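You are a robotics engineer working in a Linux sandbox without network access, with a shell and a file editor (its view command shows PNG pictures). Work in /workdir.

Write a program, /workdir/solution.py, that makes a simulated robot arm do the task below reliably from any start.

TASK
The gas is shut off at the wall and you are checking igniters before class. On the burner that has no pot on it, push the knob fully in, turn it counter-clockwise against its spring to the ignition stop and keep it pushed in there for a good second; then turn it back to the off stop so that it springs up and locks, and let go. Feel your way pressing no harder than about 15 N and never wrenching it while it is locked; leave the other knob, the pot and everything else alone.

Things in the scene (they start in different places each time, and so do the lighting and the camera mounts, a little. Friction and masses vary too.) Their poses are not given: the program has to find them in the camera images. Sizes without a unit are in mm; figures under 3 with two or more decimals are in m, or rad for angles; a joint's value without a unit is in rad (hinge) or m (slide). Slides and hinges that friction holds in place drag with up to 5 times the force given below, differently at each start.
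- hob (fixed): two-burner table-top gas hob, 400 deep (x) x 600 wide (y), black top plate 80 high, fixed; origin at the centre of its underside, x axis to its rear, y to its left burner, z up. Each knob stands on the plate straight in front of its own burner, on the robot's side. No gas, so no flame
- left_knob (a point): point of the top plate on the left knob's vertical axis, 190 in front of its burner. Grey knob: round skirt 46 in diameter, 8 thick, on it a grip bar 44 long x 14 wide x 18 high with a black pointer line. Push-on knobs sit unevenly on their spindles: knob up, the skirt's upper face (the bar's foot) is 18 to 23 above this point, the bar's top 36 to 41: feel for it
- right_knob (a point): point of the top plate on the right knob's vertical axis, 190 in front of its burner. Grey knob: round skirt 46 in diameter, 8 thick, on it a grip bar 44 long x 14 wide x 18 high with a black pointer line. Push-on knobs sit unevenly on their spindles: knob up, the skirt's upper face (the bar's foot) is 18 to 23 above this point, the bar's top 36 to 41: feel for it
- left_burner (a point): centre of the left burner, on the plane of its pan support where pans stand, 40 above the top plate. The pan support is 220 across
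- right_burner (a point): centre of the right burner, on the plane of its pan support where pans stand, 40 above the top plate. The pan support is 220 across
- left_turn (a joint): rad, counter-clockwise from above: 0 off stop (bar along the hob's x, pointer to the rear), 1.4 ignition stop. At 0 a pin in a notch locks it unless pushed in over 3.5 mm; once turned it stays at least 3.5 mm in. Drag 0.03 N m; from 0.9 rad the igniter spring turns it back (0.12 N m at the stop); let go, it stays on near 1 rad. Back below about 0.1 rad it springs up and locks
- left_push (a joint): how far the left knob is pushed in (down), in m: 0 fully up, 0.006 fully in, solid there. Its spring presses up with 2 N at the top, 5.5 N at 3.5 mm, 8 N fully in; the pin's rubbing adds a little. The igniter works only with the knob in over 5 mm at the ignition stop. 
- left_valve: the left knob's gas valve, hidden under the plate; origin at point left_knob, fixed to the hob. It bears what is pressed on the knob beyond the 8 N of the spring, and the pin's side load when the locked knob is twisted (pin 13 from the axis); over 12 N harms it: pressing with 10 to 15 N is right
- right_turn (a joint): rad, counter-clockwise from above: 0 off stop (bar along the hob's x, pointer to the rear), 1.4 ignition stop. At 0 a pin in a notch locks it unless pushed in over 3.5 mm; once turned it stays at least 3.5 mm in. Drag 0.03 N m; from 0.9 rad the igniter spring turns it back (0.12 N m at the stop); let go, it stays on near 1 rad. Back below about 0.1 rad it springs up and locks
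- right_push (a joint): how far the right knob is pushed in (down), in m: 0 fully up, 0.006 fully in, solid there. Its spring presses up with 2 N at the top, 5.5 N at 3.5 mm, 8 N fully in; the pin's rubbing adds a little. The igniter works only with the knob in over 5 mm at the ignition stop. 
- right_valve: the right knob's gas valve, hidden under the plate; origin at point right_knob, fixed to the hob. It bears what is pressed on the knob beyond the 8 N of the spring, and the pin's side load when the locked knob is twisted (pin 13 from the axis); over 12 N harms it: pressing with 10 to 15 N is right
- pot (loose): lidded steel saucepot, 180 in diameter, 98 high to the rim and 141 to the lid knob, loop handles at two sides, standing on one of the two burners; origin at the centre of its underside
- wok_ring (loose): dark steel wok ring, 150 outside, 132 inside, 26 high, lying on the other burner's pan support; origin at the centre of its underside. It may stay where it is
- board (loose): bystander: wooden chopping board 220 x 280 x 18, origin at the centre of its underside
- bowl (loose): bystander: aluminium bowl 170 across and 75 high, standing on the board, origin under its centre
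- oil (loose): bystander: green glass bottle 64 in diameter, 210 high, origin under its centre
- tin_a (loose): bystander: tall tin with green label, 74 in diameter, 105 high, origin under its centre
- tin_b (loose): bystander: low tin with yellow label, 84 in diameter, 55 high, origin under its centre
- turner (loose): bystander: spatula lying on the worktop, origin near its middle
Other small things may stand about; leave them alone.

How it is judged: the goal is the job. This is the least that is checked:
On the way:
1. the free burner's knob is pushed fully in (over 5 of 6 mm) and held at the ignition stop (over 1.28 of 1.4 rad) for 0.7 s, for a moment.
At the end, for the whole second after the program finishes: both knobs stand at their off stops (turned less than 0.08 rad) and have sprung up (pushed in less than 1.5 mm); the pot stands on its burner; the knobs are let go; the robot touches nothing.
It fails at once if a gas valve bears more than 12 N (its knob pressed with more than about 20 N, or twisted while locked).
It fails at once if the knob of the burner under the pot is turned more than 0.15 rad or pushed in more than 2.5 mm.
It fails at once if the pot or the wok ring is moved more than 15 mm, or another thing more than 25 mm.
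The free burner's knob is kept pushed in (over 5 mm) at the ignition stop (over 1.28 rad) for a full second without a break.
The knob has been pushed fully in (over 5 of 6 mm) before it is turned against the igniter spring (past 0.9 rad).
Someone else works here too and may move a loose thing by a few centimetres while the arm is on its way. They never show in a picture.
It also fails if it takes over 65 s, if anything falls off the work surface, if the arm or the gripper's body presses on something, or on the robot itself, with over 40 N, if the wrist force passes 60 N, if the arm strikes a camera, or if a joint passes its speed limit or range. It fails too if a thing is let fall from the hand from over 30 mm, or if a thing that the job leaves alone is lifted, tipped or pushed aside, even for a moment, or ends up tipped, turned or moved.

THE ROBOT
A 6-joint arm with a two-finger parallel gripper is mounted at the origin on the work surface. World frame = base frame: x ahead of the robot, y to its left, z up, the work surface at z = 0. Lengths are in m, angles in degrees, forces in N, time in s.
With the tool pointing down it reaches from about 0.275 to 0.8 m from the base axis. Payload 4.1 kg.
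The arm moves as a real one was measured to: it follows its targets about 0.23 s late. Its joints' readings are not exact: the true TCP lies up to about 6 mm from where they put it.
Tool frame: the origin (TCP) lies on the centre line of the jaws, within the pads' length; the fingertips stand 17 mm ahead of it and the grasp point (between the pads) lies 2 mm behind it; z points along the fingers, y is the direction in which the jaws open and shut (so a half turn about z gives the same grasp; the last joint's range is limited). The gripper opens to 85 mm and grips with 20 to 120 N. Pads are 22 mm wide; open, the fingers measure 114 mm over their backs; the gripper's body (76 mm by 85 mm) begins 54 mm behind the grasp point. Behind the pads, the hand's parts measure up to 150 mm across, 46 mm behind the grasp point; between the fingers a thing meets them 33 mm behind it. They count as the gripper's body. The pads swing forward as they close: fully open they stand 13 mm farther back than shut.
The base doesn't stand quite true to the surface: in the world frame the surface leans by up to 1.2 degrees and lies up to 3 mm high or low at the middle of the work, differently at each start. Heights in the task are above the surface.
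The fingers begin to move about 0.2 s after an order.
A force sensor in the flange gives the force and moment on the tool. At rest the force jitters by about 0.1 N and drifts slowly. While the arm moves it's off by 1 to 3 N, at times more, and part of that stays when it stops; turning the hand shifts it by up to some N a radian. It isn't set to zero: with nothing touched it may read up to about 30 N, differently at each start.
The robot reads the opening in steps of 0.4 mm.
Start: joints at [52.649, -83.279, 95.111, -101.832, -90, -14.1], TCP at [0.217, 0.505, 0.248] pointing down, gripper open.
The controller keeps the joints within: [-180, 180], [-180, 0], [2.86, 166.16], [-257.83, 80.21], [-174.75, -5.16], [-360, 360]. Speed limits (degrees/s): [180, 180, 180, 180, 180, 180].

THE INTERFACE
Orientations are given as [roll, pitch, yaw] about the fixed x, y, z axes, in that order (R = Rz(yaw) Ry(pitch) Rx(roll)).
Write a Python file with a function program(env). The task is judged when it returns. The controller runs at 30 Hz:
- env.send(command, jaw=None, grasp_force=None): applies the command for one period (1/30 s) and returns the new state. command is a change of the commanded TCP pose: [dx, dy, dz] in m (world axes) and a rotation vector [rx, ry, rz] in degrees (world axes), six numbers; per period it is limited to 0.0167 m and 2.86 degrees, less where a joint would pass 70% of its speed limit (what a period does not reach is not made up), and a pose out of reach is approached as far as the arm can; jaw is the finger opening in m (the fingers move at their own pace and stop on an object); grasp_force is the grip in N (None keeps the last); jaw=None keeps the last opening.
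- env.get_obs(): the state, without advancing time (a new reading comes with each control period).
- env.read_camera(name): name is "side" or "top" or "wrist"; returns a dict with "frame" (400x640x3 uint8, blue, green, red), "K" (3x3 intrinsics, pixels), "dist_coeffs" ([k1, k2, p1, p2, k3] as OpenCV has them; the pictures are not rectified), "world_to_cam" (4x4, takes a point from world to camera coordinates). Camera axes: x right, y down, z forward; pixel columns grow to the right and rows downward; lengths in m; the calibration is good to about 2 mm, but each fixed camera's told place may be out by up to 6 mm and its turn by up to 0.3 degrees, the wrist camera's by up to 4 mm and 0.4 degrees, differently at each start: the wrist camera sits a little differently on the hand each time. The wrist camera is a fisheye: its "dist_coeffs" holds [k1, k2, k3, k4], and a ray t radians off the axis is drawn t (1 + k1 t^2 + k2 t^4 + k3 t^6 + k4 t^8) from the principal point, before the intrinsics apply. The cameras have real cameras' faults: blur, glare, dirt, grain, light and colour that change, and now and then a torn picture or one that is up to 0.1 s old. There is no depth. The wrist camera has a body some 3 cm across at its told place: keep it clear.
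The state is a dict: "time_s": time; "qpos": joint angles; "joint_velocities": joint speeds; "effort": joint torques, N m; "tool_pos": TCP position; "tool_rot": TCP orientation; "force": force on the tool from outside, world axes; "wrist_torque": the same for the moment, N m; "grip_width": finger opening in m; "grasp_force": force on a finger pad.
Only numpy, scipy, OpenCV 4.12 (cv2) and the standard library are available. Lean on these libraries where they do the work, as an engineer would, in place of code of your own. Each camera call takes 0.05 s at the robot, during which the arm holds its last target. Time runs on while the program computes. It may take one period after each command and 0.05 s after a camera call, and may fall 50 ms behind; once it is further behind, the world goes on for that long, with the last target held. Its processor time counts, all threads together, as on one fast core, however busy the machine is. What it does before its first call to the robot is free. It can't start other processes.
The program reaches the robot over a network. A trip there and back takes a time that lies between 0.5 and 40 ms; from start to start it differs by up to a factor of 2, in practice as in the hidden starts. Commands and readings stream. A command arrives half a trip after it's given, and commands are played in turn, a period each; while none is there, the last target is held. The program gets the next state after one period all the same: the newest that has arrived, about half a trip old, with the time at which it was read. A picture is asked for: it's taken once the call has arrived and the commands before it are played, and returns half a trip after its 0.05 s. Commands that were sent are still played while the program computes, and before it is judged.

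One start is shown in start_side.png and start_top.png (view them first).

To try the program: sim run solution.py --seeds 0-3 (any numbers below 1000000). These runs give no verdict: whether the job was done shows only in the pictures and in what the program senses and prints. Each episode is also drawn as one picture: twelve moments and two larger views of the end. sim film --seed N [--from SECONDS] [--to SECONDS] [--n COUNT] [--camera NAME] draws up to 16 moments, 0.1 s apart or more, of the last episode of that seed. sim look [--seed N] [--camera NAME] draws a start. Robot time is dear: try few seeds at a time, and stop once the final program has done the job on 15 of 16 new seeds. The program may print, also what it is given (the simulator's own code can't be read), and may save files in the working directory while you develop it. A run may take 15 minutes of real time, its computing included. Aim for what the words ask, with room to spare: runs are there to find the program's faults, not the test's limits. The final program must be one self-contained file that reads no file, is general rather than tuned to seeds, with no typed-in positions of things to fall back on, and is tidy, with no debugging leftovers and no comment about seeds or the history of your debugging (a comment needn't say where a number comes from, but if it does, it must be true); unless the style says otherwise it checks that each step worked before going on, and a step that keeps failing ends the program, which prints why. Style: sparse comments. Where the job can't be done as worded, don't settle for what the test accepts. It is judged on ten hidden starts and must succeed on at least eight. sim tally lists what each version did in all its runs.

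View /workdir/start_side.png

View /workdir/start_top.png

```bash
cd /workdir; ls -la; sim --help; sim run --help; sim look --help; sim film --help; nproc; python3 -V
```

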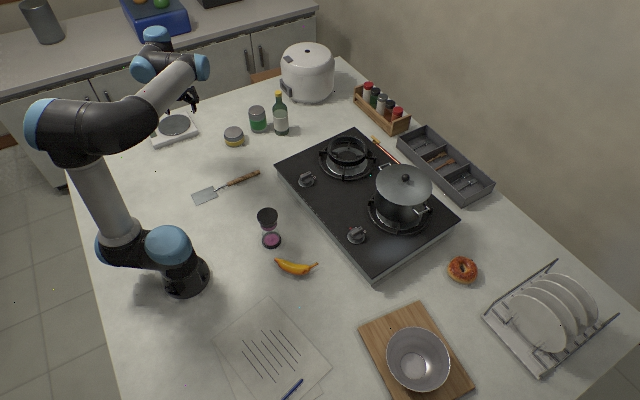

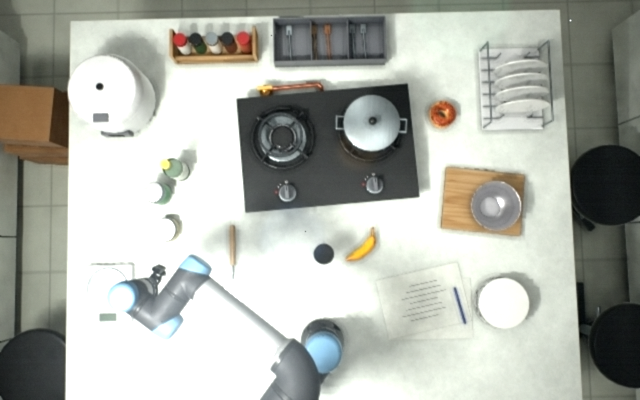

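```text
total 616
drwxr-xr-x  3 agent agent   4096 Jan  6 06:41 .
drwxr-xr-x 23 root  root    4096 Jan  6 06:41 ..
drwxr-xr-x  2 agent agent   4096 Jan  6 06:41 pics
-rw-r--r--  1 agent agent 359379 Jan  1  1970 start_side.png
-rw-r--r--  1 agent agent 256858 Jan  1  1970 start_top.png
usage: sim [-h] {run,look,film,tally} ...

positional arguments:
  {run,look,film,tally}

options:
  -h, --help            show this help message and exit
usage: sim run [-h] [--seeds SEEDS] [--film] program

positional arguments:
  program

options:
  -h, --help     show this help message and exit
  --seeds SEEDS
  --film
usage: sim look [-h] [--seed SEED] [--camera CAMERA]

options:
  -h, --help       show this help message and exit
  --seed SEED
  --camera CAMERA
usage: sim film [-h] [--seed SEED] [--from START] [--to STOP] [--n N]
                [--camera CAMERA]

options:
  -h, --help       show this help message and exit
  --seed SEED
  --from START
  --to STOP
  --n N
  --camera CAMERA
4
Python 3.13.15
```

```bash
cd /workdir; mkdir -p d; cat > grab.py <<'E'
import numpy as np, cv2, pickle, time
def program(env):
    o=env.get_obs()
    out={'obs':o}
    for n in ('top','side','wrist'):
        out[n]=env.read_camera(n)
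    tag=int(abs(o['force'][0])*1e5)
    print(tag,o)
    for n in ('top','side','wrist'):
        print(n,out[n]['K'],out[n]['dist_coeffs'],np.linalg.inv(out[n]['world_to_cam']).round(4))
    pickle.dump(out,open(f'/workdir/d/s_{tag}.pkl','wb'))
E
time sim run grab.py --seeds 0; ls d pics; time sim look --seed 1 --camera top; sim look --seed 1 --camera wrist; sim tally
```

```text
seed 0: ran (1.52 s)
  peaks (forces smoothed over 0.04 s; joint_speed as a share of its limit): {'wrist_N': 0.02, 'joint_speed': 0.0}
  printed:
    324796 {'time_s': 0.0, 'qpos': array([  52.64840425,  -83.28010307,   95.11282746, -101.83155975,
            -90.00021046,  -14.10301235]), 'joint_velocities': array([ 0.0237438 , -0.02001963, -0.08981373, -0.03561691, -0.04831345,
           -0.00595455]), 'effort': array([-5.85080789e-02, -2.84607460e+01, -2.25754302e+01, -2.49944874e+00,
           -9.49546272e-03,  5.47227648e-03]), 'tool_pos': array([0.21709458, 0.50530943, 0.24829665]), 'tool_rot': array([-1.79999920e+02,  1.18081814e-03,  6.67514166e+01]), 'force': array([ 3.24796222,  5.93092352, -9.91441555]), 'wrist_torque': array([ 0.14347477, -0.18830072, -0.06474533]), 'grasp_force': 0.0, 'grip_width': 0.08532000000000001}
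    top [[537.64   0.   319.5 ]
     [  0.   537.64 199.5 ]
     [  0.     0.     1.  ]] [0. 0. 0. 0. 0.] [[-0.0074 -0.9965  0.0837  0.3604]
     [-0.9999  0.0082  0.0098 -0.0452]
     [-0.0104 -0.0836 -0.9964  1.9041]
     [ 0.      0.      0.      1.    ]]
    side [[386.42222222   0.         321.1       ]
     [  0.         386.56111111 199.57777778]
     [  0.           0.           1.        ]] [ 8.700e-03 -5.664e-02 -3.500e-04  8.000e-05  3.764e-02] [[ 0.8402 -0.4125  0.3521  0.0458]
     [-0.5423 -0.6364  0.5485 -0.7541]
     [-0.0022 -0.6518 -0.7584  1.1016]
     [ 0.      0.      0.      1.    ]]
    wrist [[419.3   0.  319.5]
     [  0.  419.  199.5]
     [  0.    0.    1. ]] [-0.012  0.     0.     0.   ] [[ 9.192e-01 -3.748e-01 -1.211e-01  2.492e-01]
     [-3.939e-01 -8.747e-01 -2.824e-01  5.763e-01]
     [-1.000e-04  3.073e-01 -9.516e-01  3.753e-01]
     [ 0.000e+00  0.000e+00  0.000e+00  1.000e+00]]
1 run
d:
s_324796.pkl

pics:
picture: /workdir/pics/look_1.png
picture: /workdir/pics/look_2.png
version 1, grab.py: 1 runs, on seeds 0; peak wrist force 0 N, highest fall 0 mm, largest shift of a thing to be left alone 0 mm
The program as it stands hasn't run.

real	0m9.841s
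user	0m0.039s
sys	0m0.000s

real	0m5.708s
user	0m0.050s
sys	0m0.008s
```

```bash
cd /workdir; for s in 2 3 4 5 6 7 8 9 10 11 12; do sim look --seed $s --camera top; done; ls -la pics; python3 -c "
import cv2,numpy as np
ims=[cv2.imread(f'pics/look_{i}.png') for i in [1]+list(range(3,14))]
print([i.shape for i in ims])
cv2.imwrite('d/m.png',np.vstack([np.hstack(ims[i:i+3]) for i in range(0,12,3)]))"
```

View /workdir/d/m.png

View /workdir/pics/look_2.png

```text
picture: /workdir/pics/look_3.png
picture: /workdir/pics/look_4.png
picture: /workdir/pics/look_5.png
picture: /workdir/pics/look_6.png
picture: /workdir/pics/look_7.png
picture: /workdir/pics/look_8.png
picture: /workdir/pics/look_9.png
picture: /workdir/pics/look_10.png
picture: /workdir/pics/look_11.png
picture: /workdir/pics/look_12.png
picture: /workdir/pics/look_13.png
total 3236
drwxr-xr-x 2 agent agent   4096 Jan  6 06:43 .
drwxr-xr-x 4 agent agent   4096 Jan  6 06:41 ..
-rw-r--r-- 1 agent agent 236737 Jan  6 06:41 look_1.png
-rw-r--r-- 1 agent agent 279423 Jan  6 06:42 look_10.png
-rw-r--r-- 1 agent agent 263480 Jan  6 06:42 look_11.png
-rw-r--r-- 1 agent agent 186528 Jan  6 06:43 look_12.png
-rw-r--r-- 1 agent agent 255519 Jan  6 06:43 look_13.png
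-rw-r--r-- 1 agent agent 224791 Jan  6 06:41 look_2.png
-rw-r--r-- 1 agent agent 305843 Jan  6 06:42 look_3.png
-rw-r--r-- 1 agent agent 283850 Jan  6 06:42 look_4.png
-rw-r--r-- 1 agent agent 283394 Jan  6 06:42 look_5.png
-rw-r--r-- 1 agent agent 278325 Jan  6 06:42 look_6.png
-rw-r--r-- 1 agent agent 323585 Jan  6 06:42 look_7.png
-rw-r--r-- 1 agent agent 279361 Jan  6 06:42 look_8.png
-rw-r--r-- 1 agent agent  77751 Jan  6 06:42 look_9.png
[(400, 640, 3), (400, 640, 3), (400, 640, 3), (400, 640, 3), (400, 640, 3), (400, 640, 3), (400, 640, 3), (400, 640, 3), (400, 640, 3), (400, 640, 3), (400, 640, 3), (400, 640, 3)]
```

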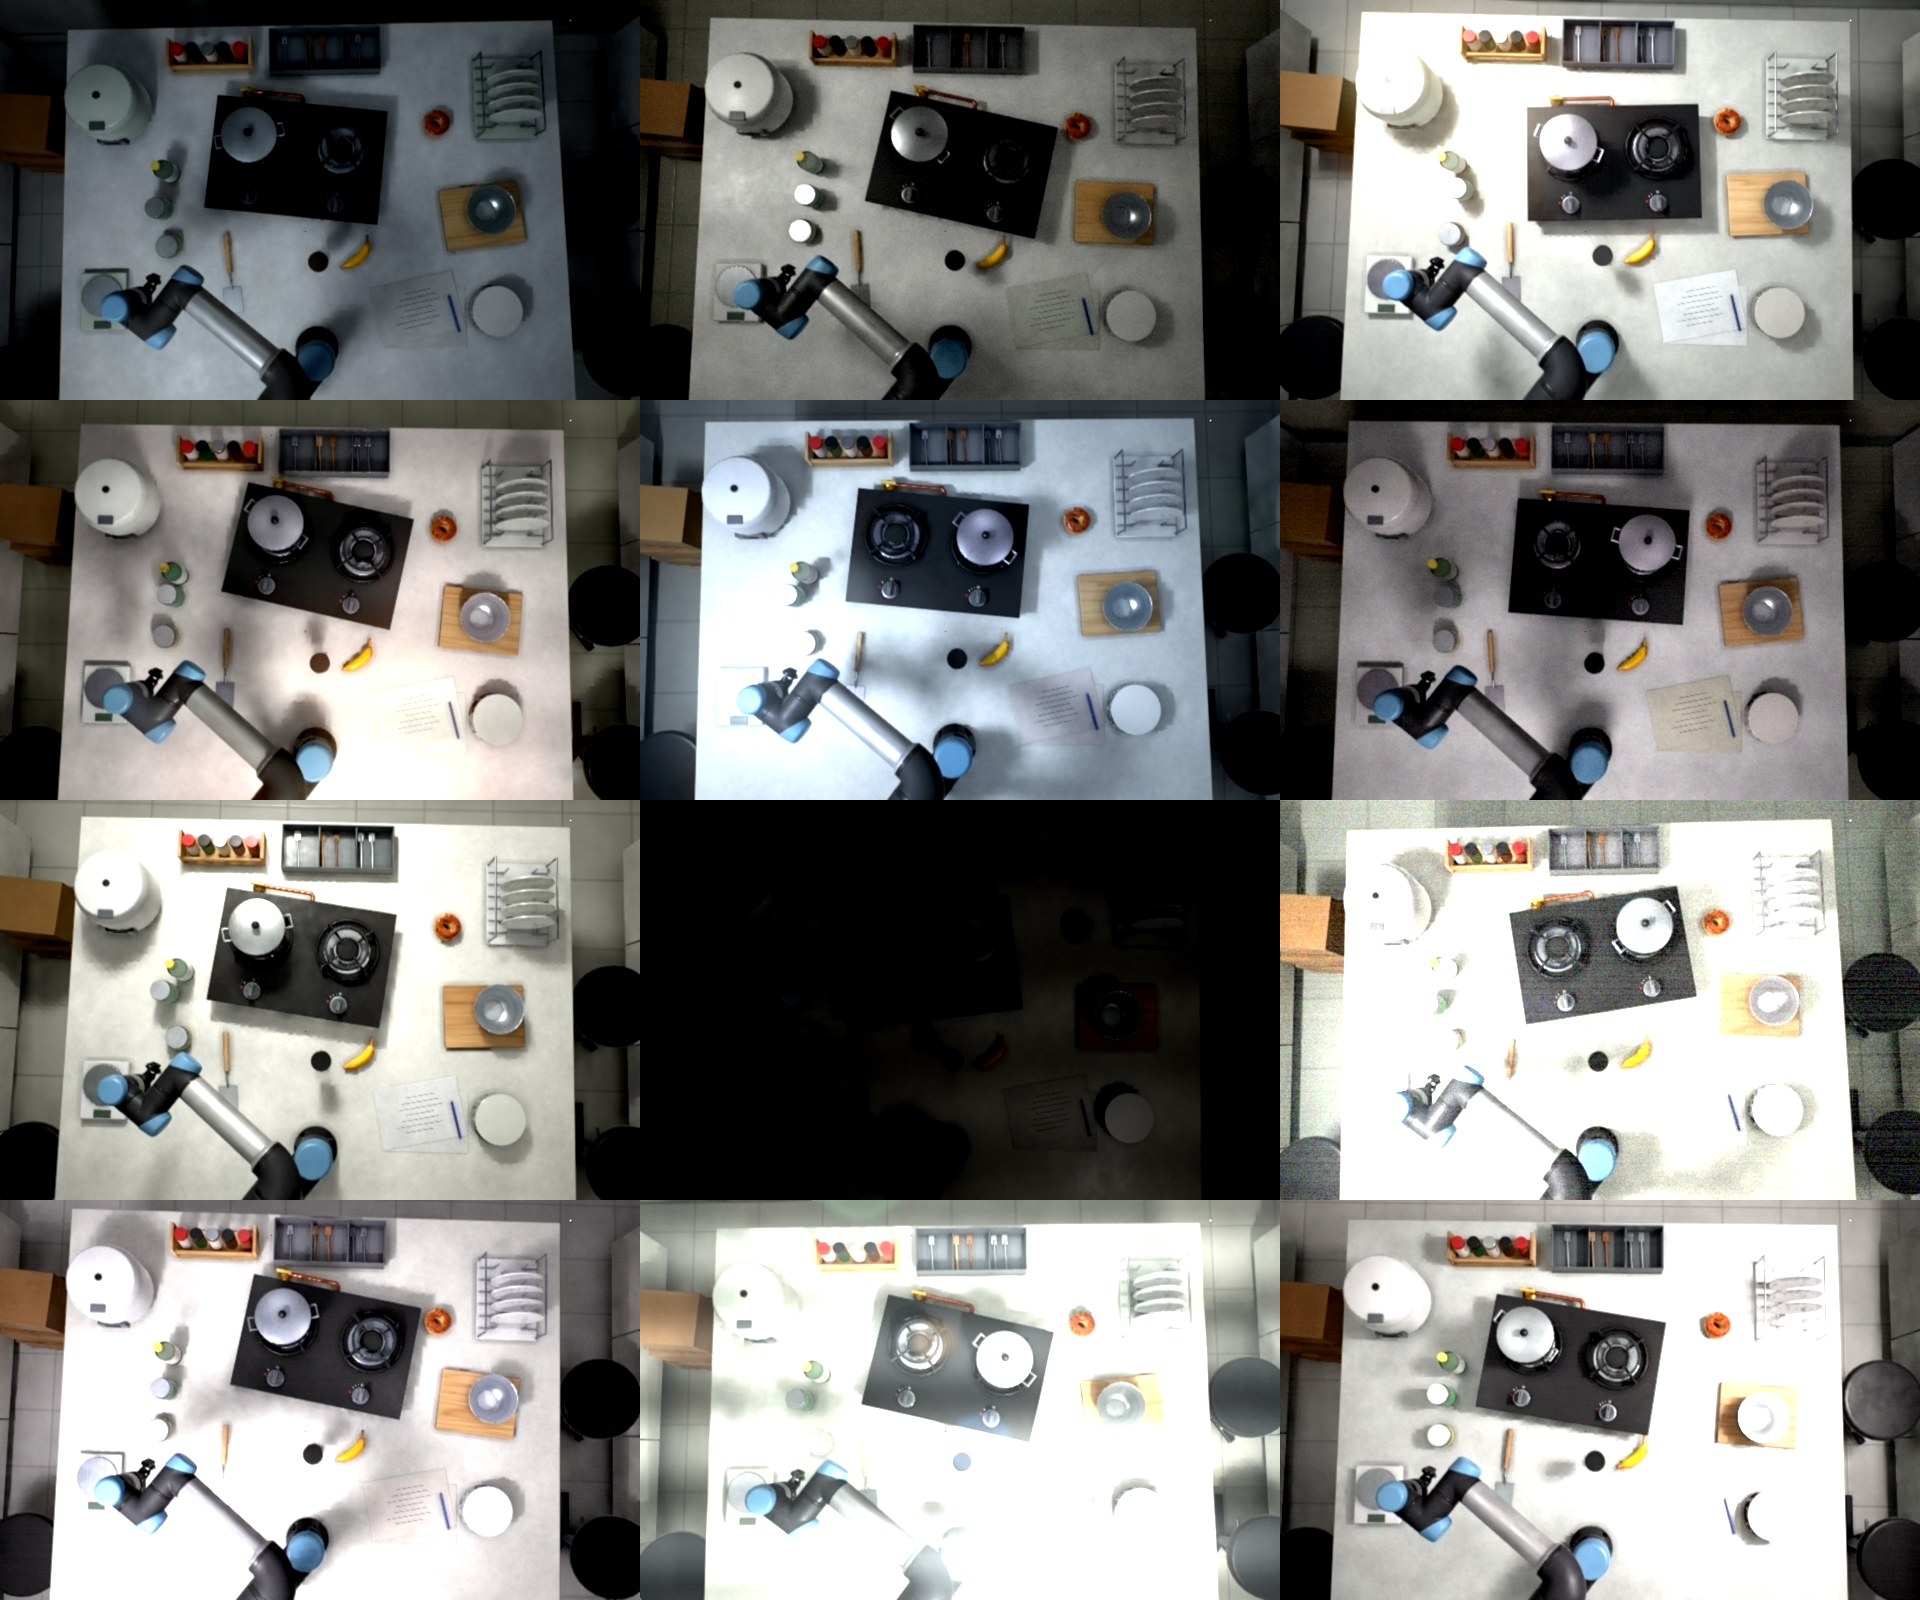

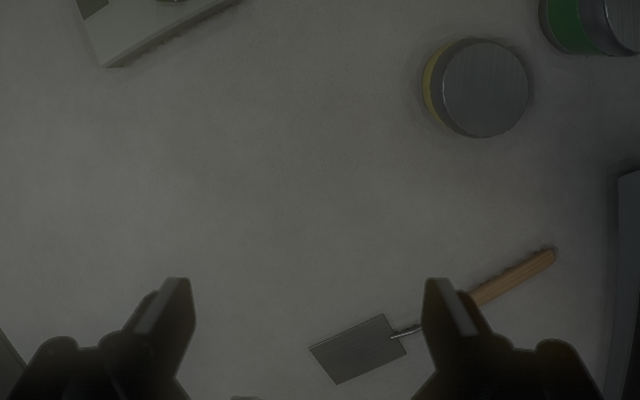

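```bash
cd /workdir; cat > grab.py <<'E'
import numpy as np, cv2, pickle, time, os
from scipy.spatial.transform import Rotation as Ro
def program(env):
    o=env.get_obs()
    out={'obs':o,'top':[],'side':[],'wrist':[]}
    for k in range(3):
      for n in ('top','side'):
        out[n].append(env.read_camera(n))
    p=o['tool_pos'].copy(); y=o['tool_rot'][2]
    def mv(q,yy,n):
        nonlocal p,y
        s=np.linspace(0,1,n+1); s=s*s*(3-2*s)
        for d in np.diff(s): o=env.send([*((q-p)*d),0,0,(yy-y)*d])
        p=q;y=yy
    mv(np.array([.3,.42,.42]),50,25)
    mv(np.array([.62,0,.45]),0,55)
    for i in range(15): o=env.send([0]*6)
    for k in range(3):
      for n in ('top','side','wrist'):
        out[n].append(env.read_camera(n))
    tag=int(abs(out['obs']['force'][0])*1e5)
    print(tag,o['tool_pos'])
    pickle.dump(out,open(f'/workdir/d/g_{tag}.pkl','wb'))
E
for s in 1 8 9 11; do sim run grab.py --seeds $s; done; python3 -c "
import cv2,numpy as np,pickle,glob,os
rows=[]
for f in sorted(glob.glob('d/g_*.pkl'),key=os.path.getmtime):
    d=pickle.load(open(f,'rb')); print(f,[[round(c['frame'].mean(),1) for c in d[n]] for n in ('top','side','wrist')])
    rows.append(np.hstack([d['top'][0]['frame'],d['side'][0]['frame'],d['wrist'][0]['frame']]))
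cv2.imwrite('d/m.png',np.vstack(rows))"
```

View /workdir/d/m.png

```text
seed 1: ran (5.53 s)
  peaks (forces smoothed over 0.04 s; joint_speed as a share of its limit): {'wrist_N': 1.26, 'joint_speed': 0.25}
  printed:
    79710 [6.19703931e-01 4.55545627e-04 4.49944918e-01]
seed 1 drawn, picture: /workdir/pics/film_2_1.png
1 run
seed 8: ran (5.63 s)
  peaks (forces smoothed over 0.04 s; joint_speed as a share of its limit): {'wrist_N': 1.27, 'joint_speed': 0.25}
  printed:
    19662 [6.19674242e-01 4.87553163e-04 4.49920842e-01]
seed 8 drawn, picture: /workdir/pics/film_3_8.png
1 run
seed 9: ran (5.58 s)
  peaks (forces smoothed over 0.04 s; joint_speed as a share of its limit): {'wrist_N': 1.26, 'joint_speed': 0.25}
  printed:
    306532 [6.19686795e-01 5.17673698e-04 4.49944669e-01]
seed 9 drawn, picture: /workdir/pics/film_4_9.png
1 run
seed 11: ran (5.62 s)
  peaks (forces smoothed over 0.04 s; joint_speed as a share of its limit): {'wrist_N': 1.25, 'joint_speed': 0.25}
  printed:
    470179 [6.19669558e-01 4.91737434e-04 4.49942457e-01]
seed 11 drawn, picture: /workdir/pics/film_5_11.png
1 run
d/g_79710.pkl [[np.float64(63.2), np.float64(63.6), np.float64(63.2), np.float64(63.4), np.float64(60.4), np.float64(60.4)], [np.float64(147.9), np.float64(136.3), np.float64(134.7), np.float64(138.2), np.float64(137.6), np.float64(136.3)], [np.float64(90.7), np.float64(92.6), np.float64(90.7)]]
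d/g_19662.pkl [[np.float64(4.5), np.float64(5.1), np.float64(4.9), np.float64(5.1), np.float64(5.1), np.float64(5.0)], [np.float64(115.5), np.float64(113.4), np.float64(128.2), np.float64(115.7), np.float64(115.7), np.float64(115.7)], [np.float64(92.6), np.float64(98.5), np.float64(98.6)]]
d/g_306532.pkl [[np.float64(199.1), np.float64(199.1), np.float64(198.9), np.float64(195.9), np.float64(196.8), np.float64(195.5)], [np.float64(107.7), np.float64(106.2), np.float64(107.5), np.float64(111.1), np.float64(111.0), np.float64(105.8)], [np.float64(95.1), np.float64(95.0), np.float64(94.7)]]
d/g_470179.pkl [[np.float64(205.3), np.float64(208.1), np.float64(207.5), np.float64(207.1), np.float64(208.5), np.float64(208.8)], [np.float64(145.1), np.float64(137.7), np.float64(133.1), np.float64(132.8), np.float64(137.7), np.float64(137.7)], [np.float64(85.5), np.float64(86.4), np.float64(86.3)]]
```

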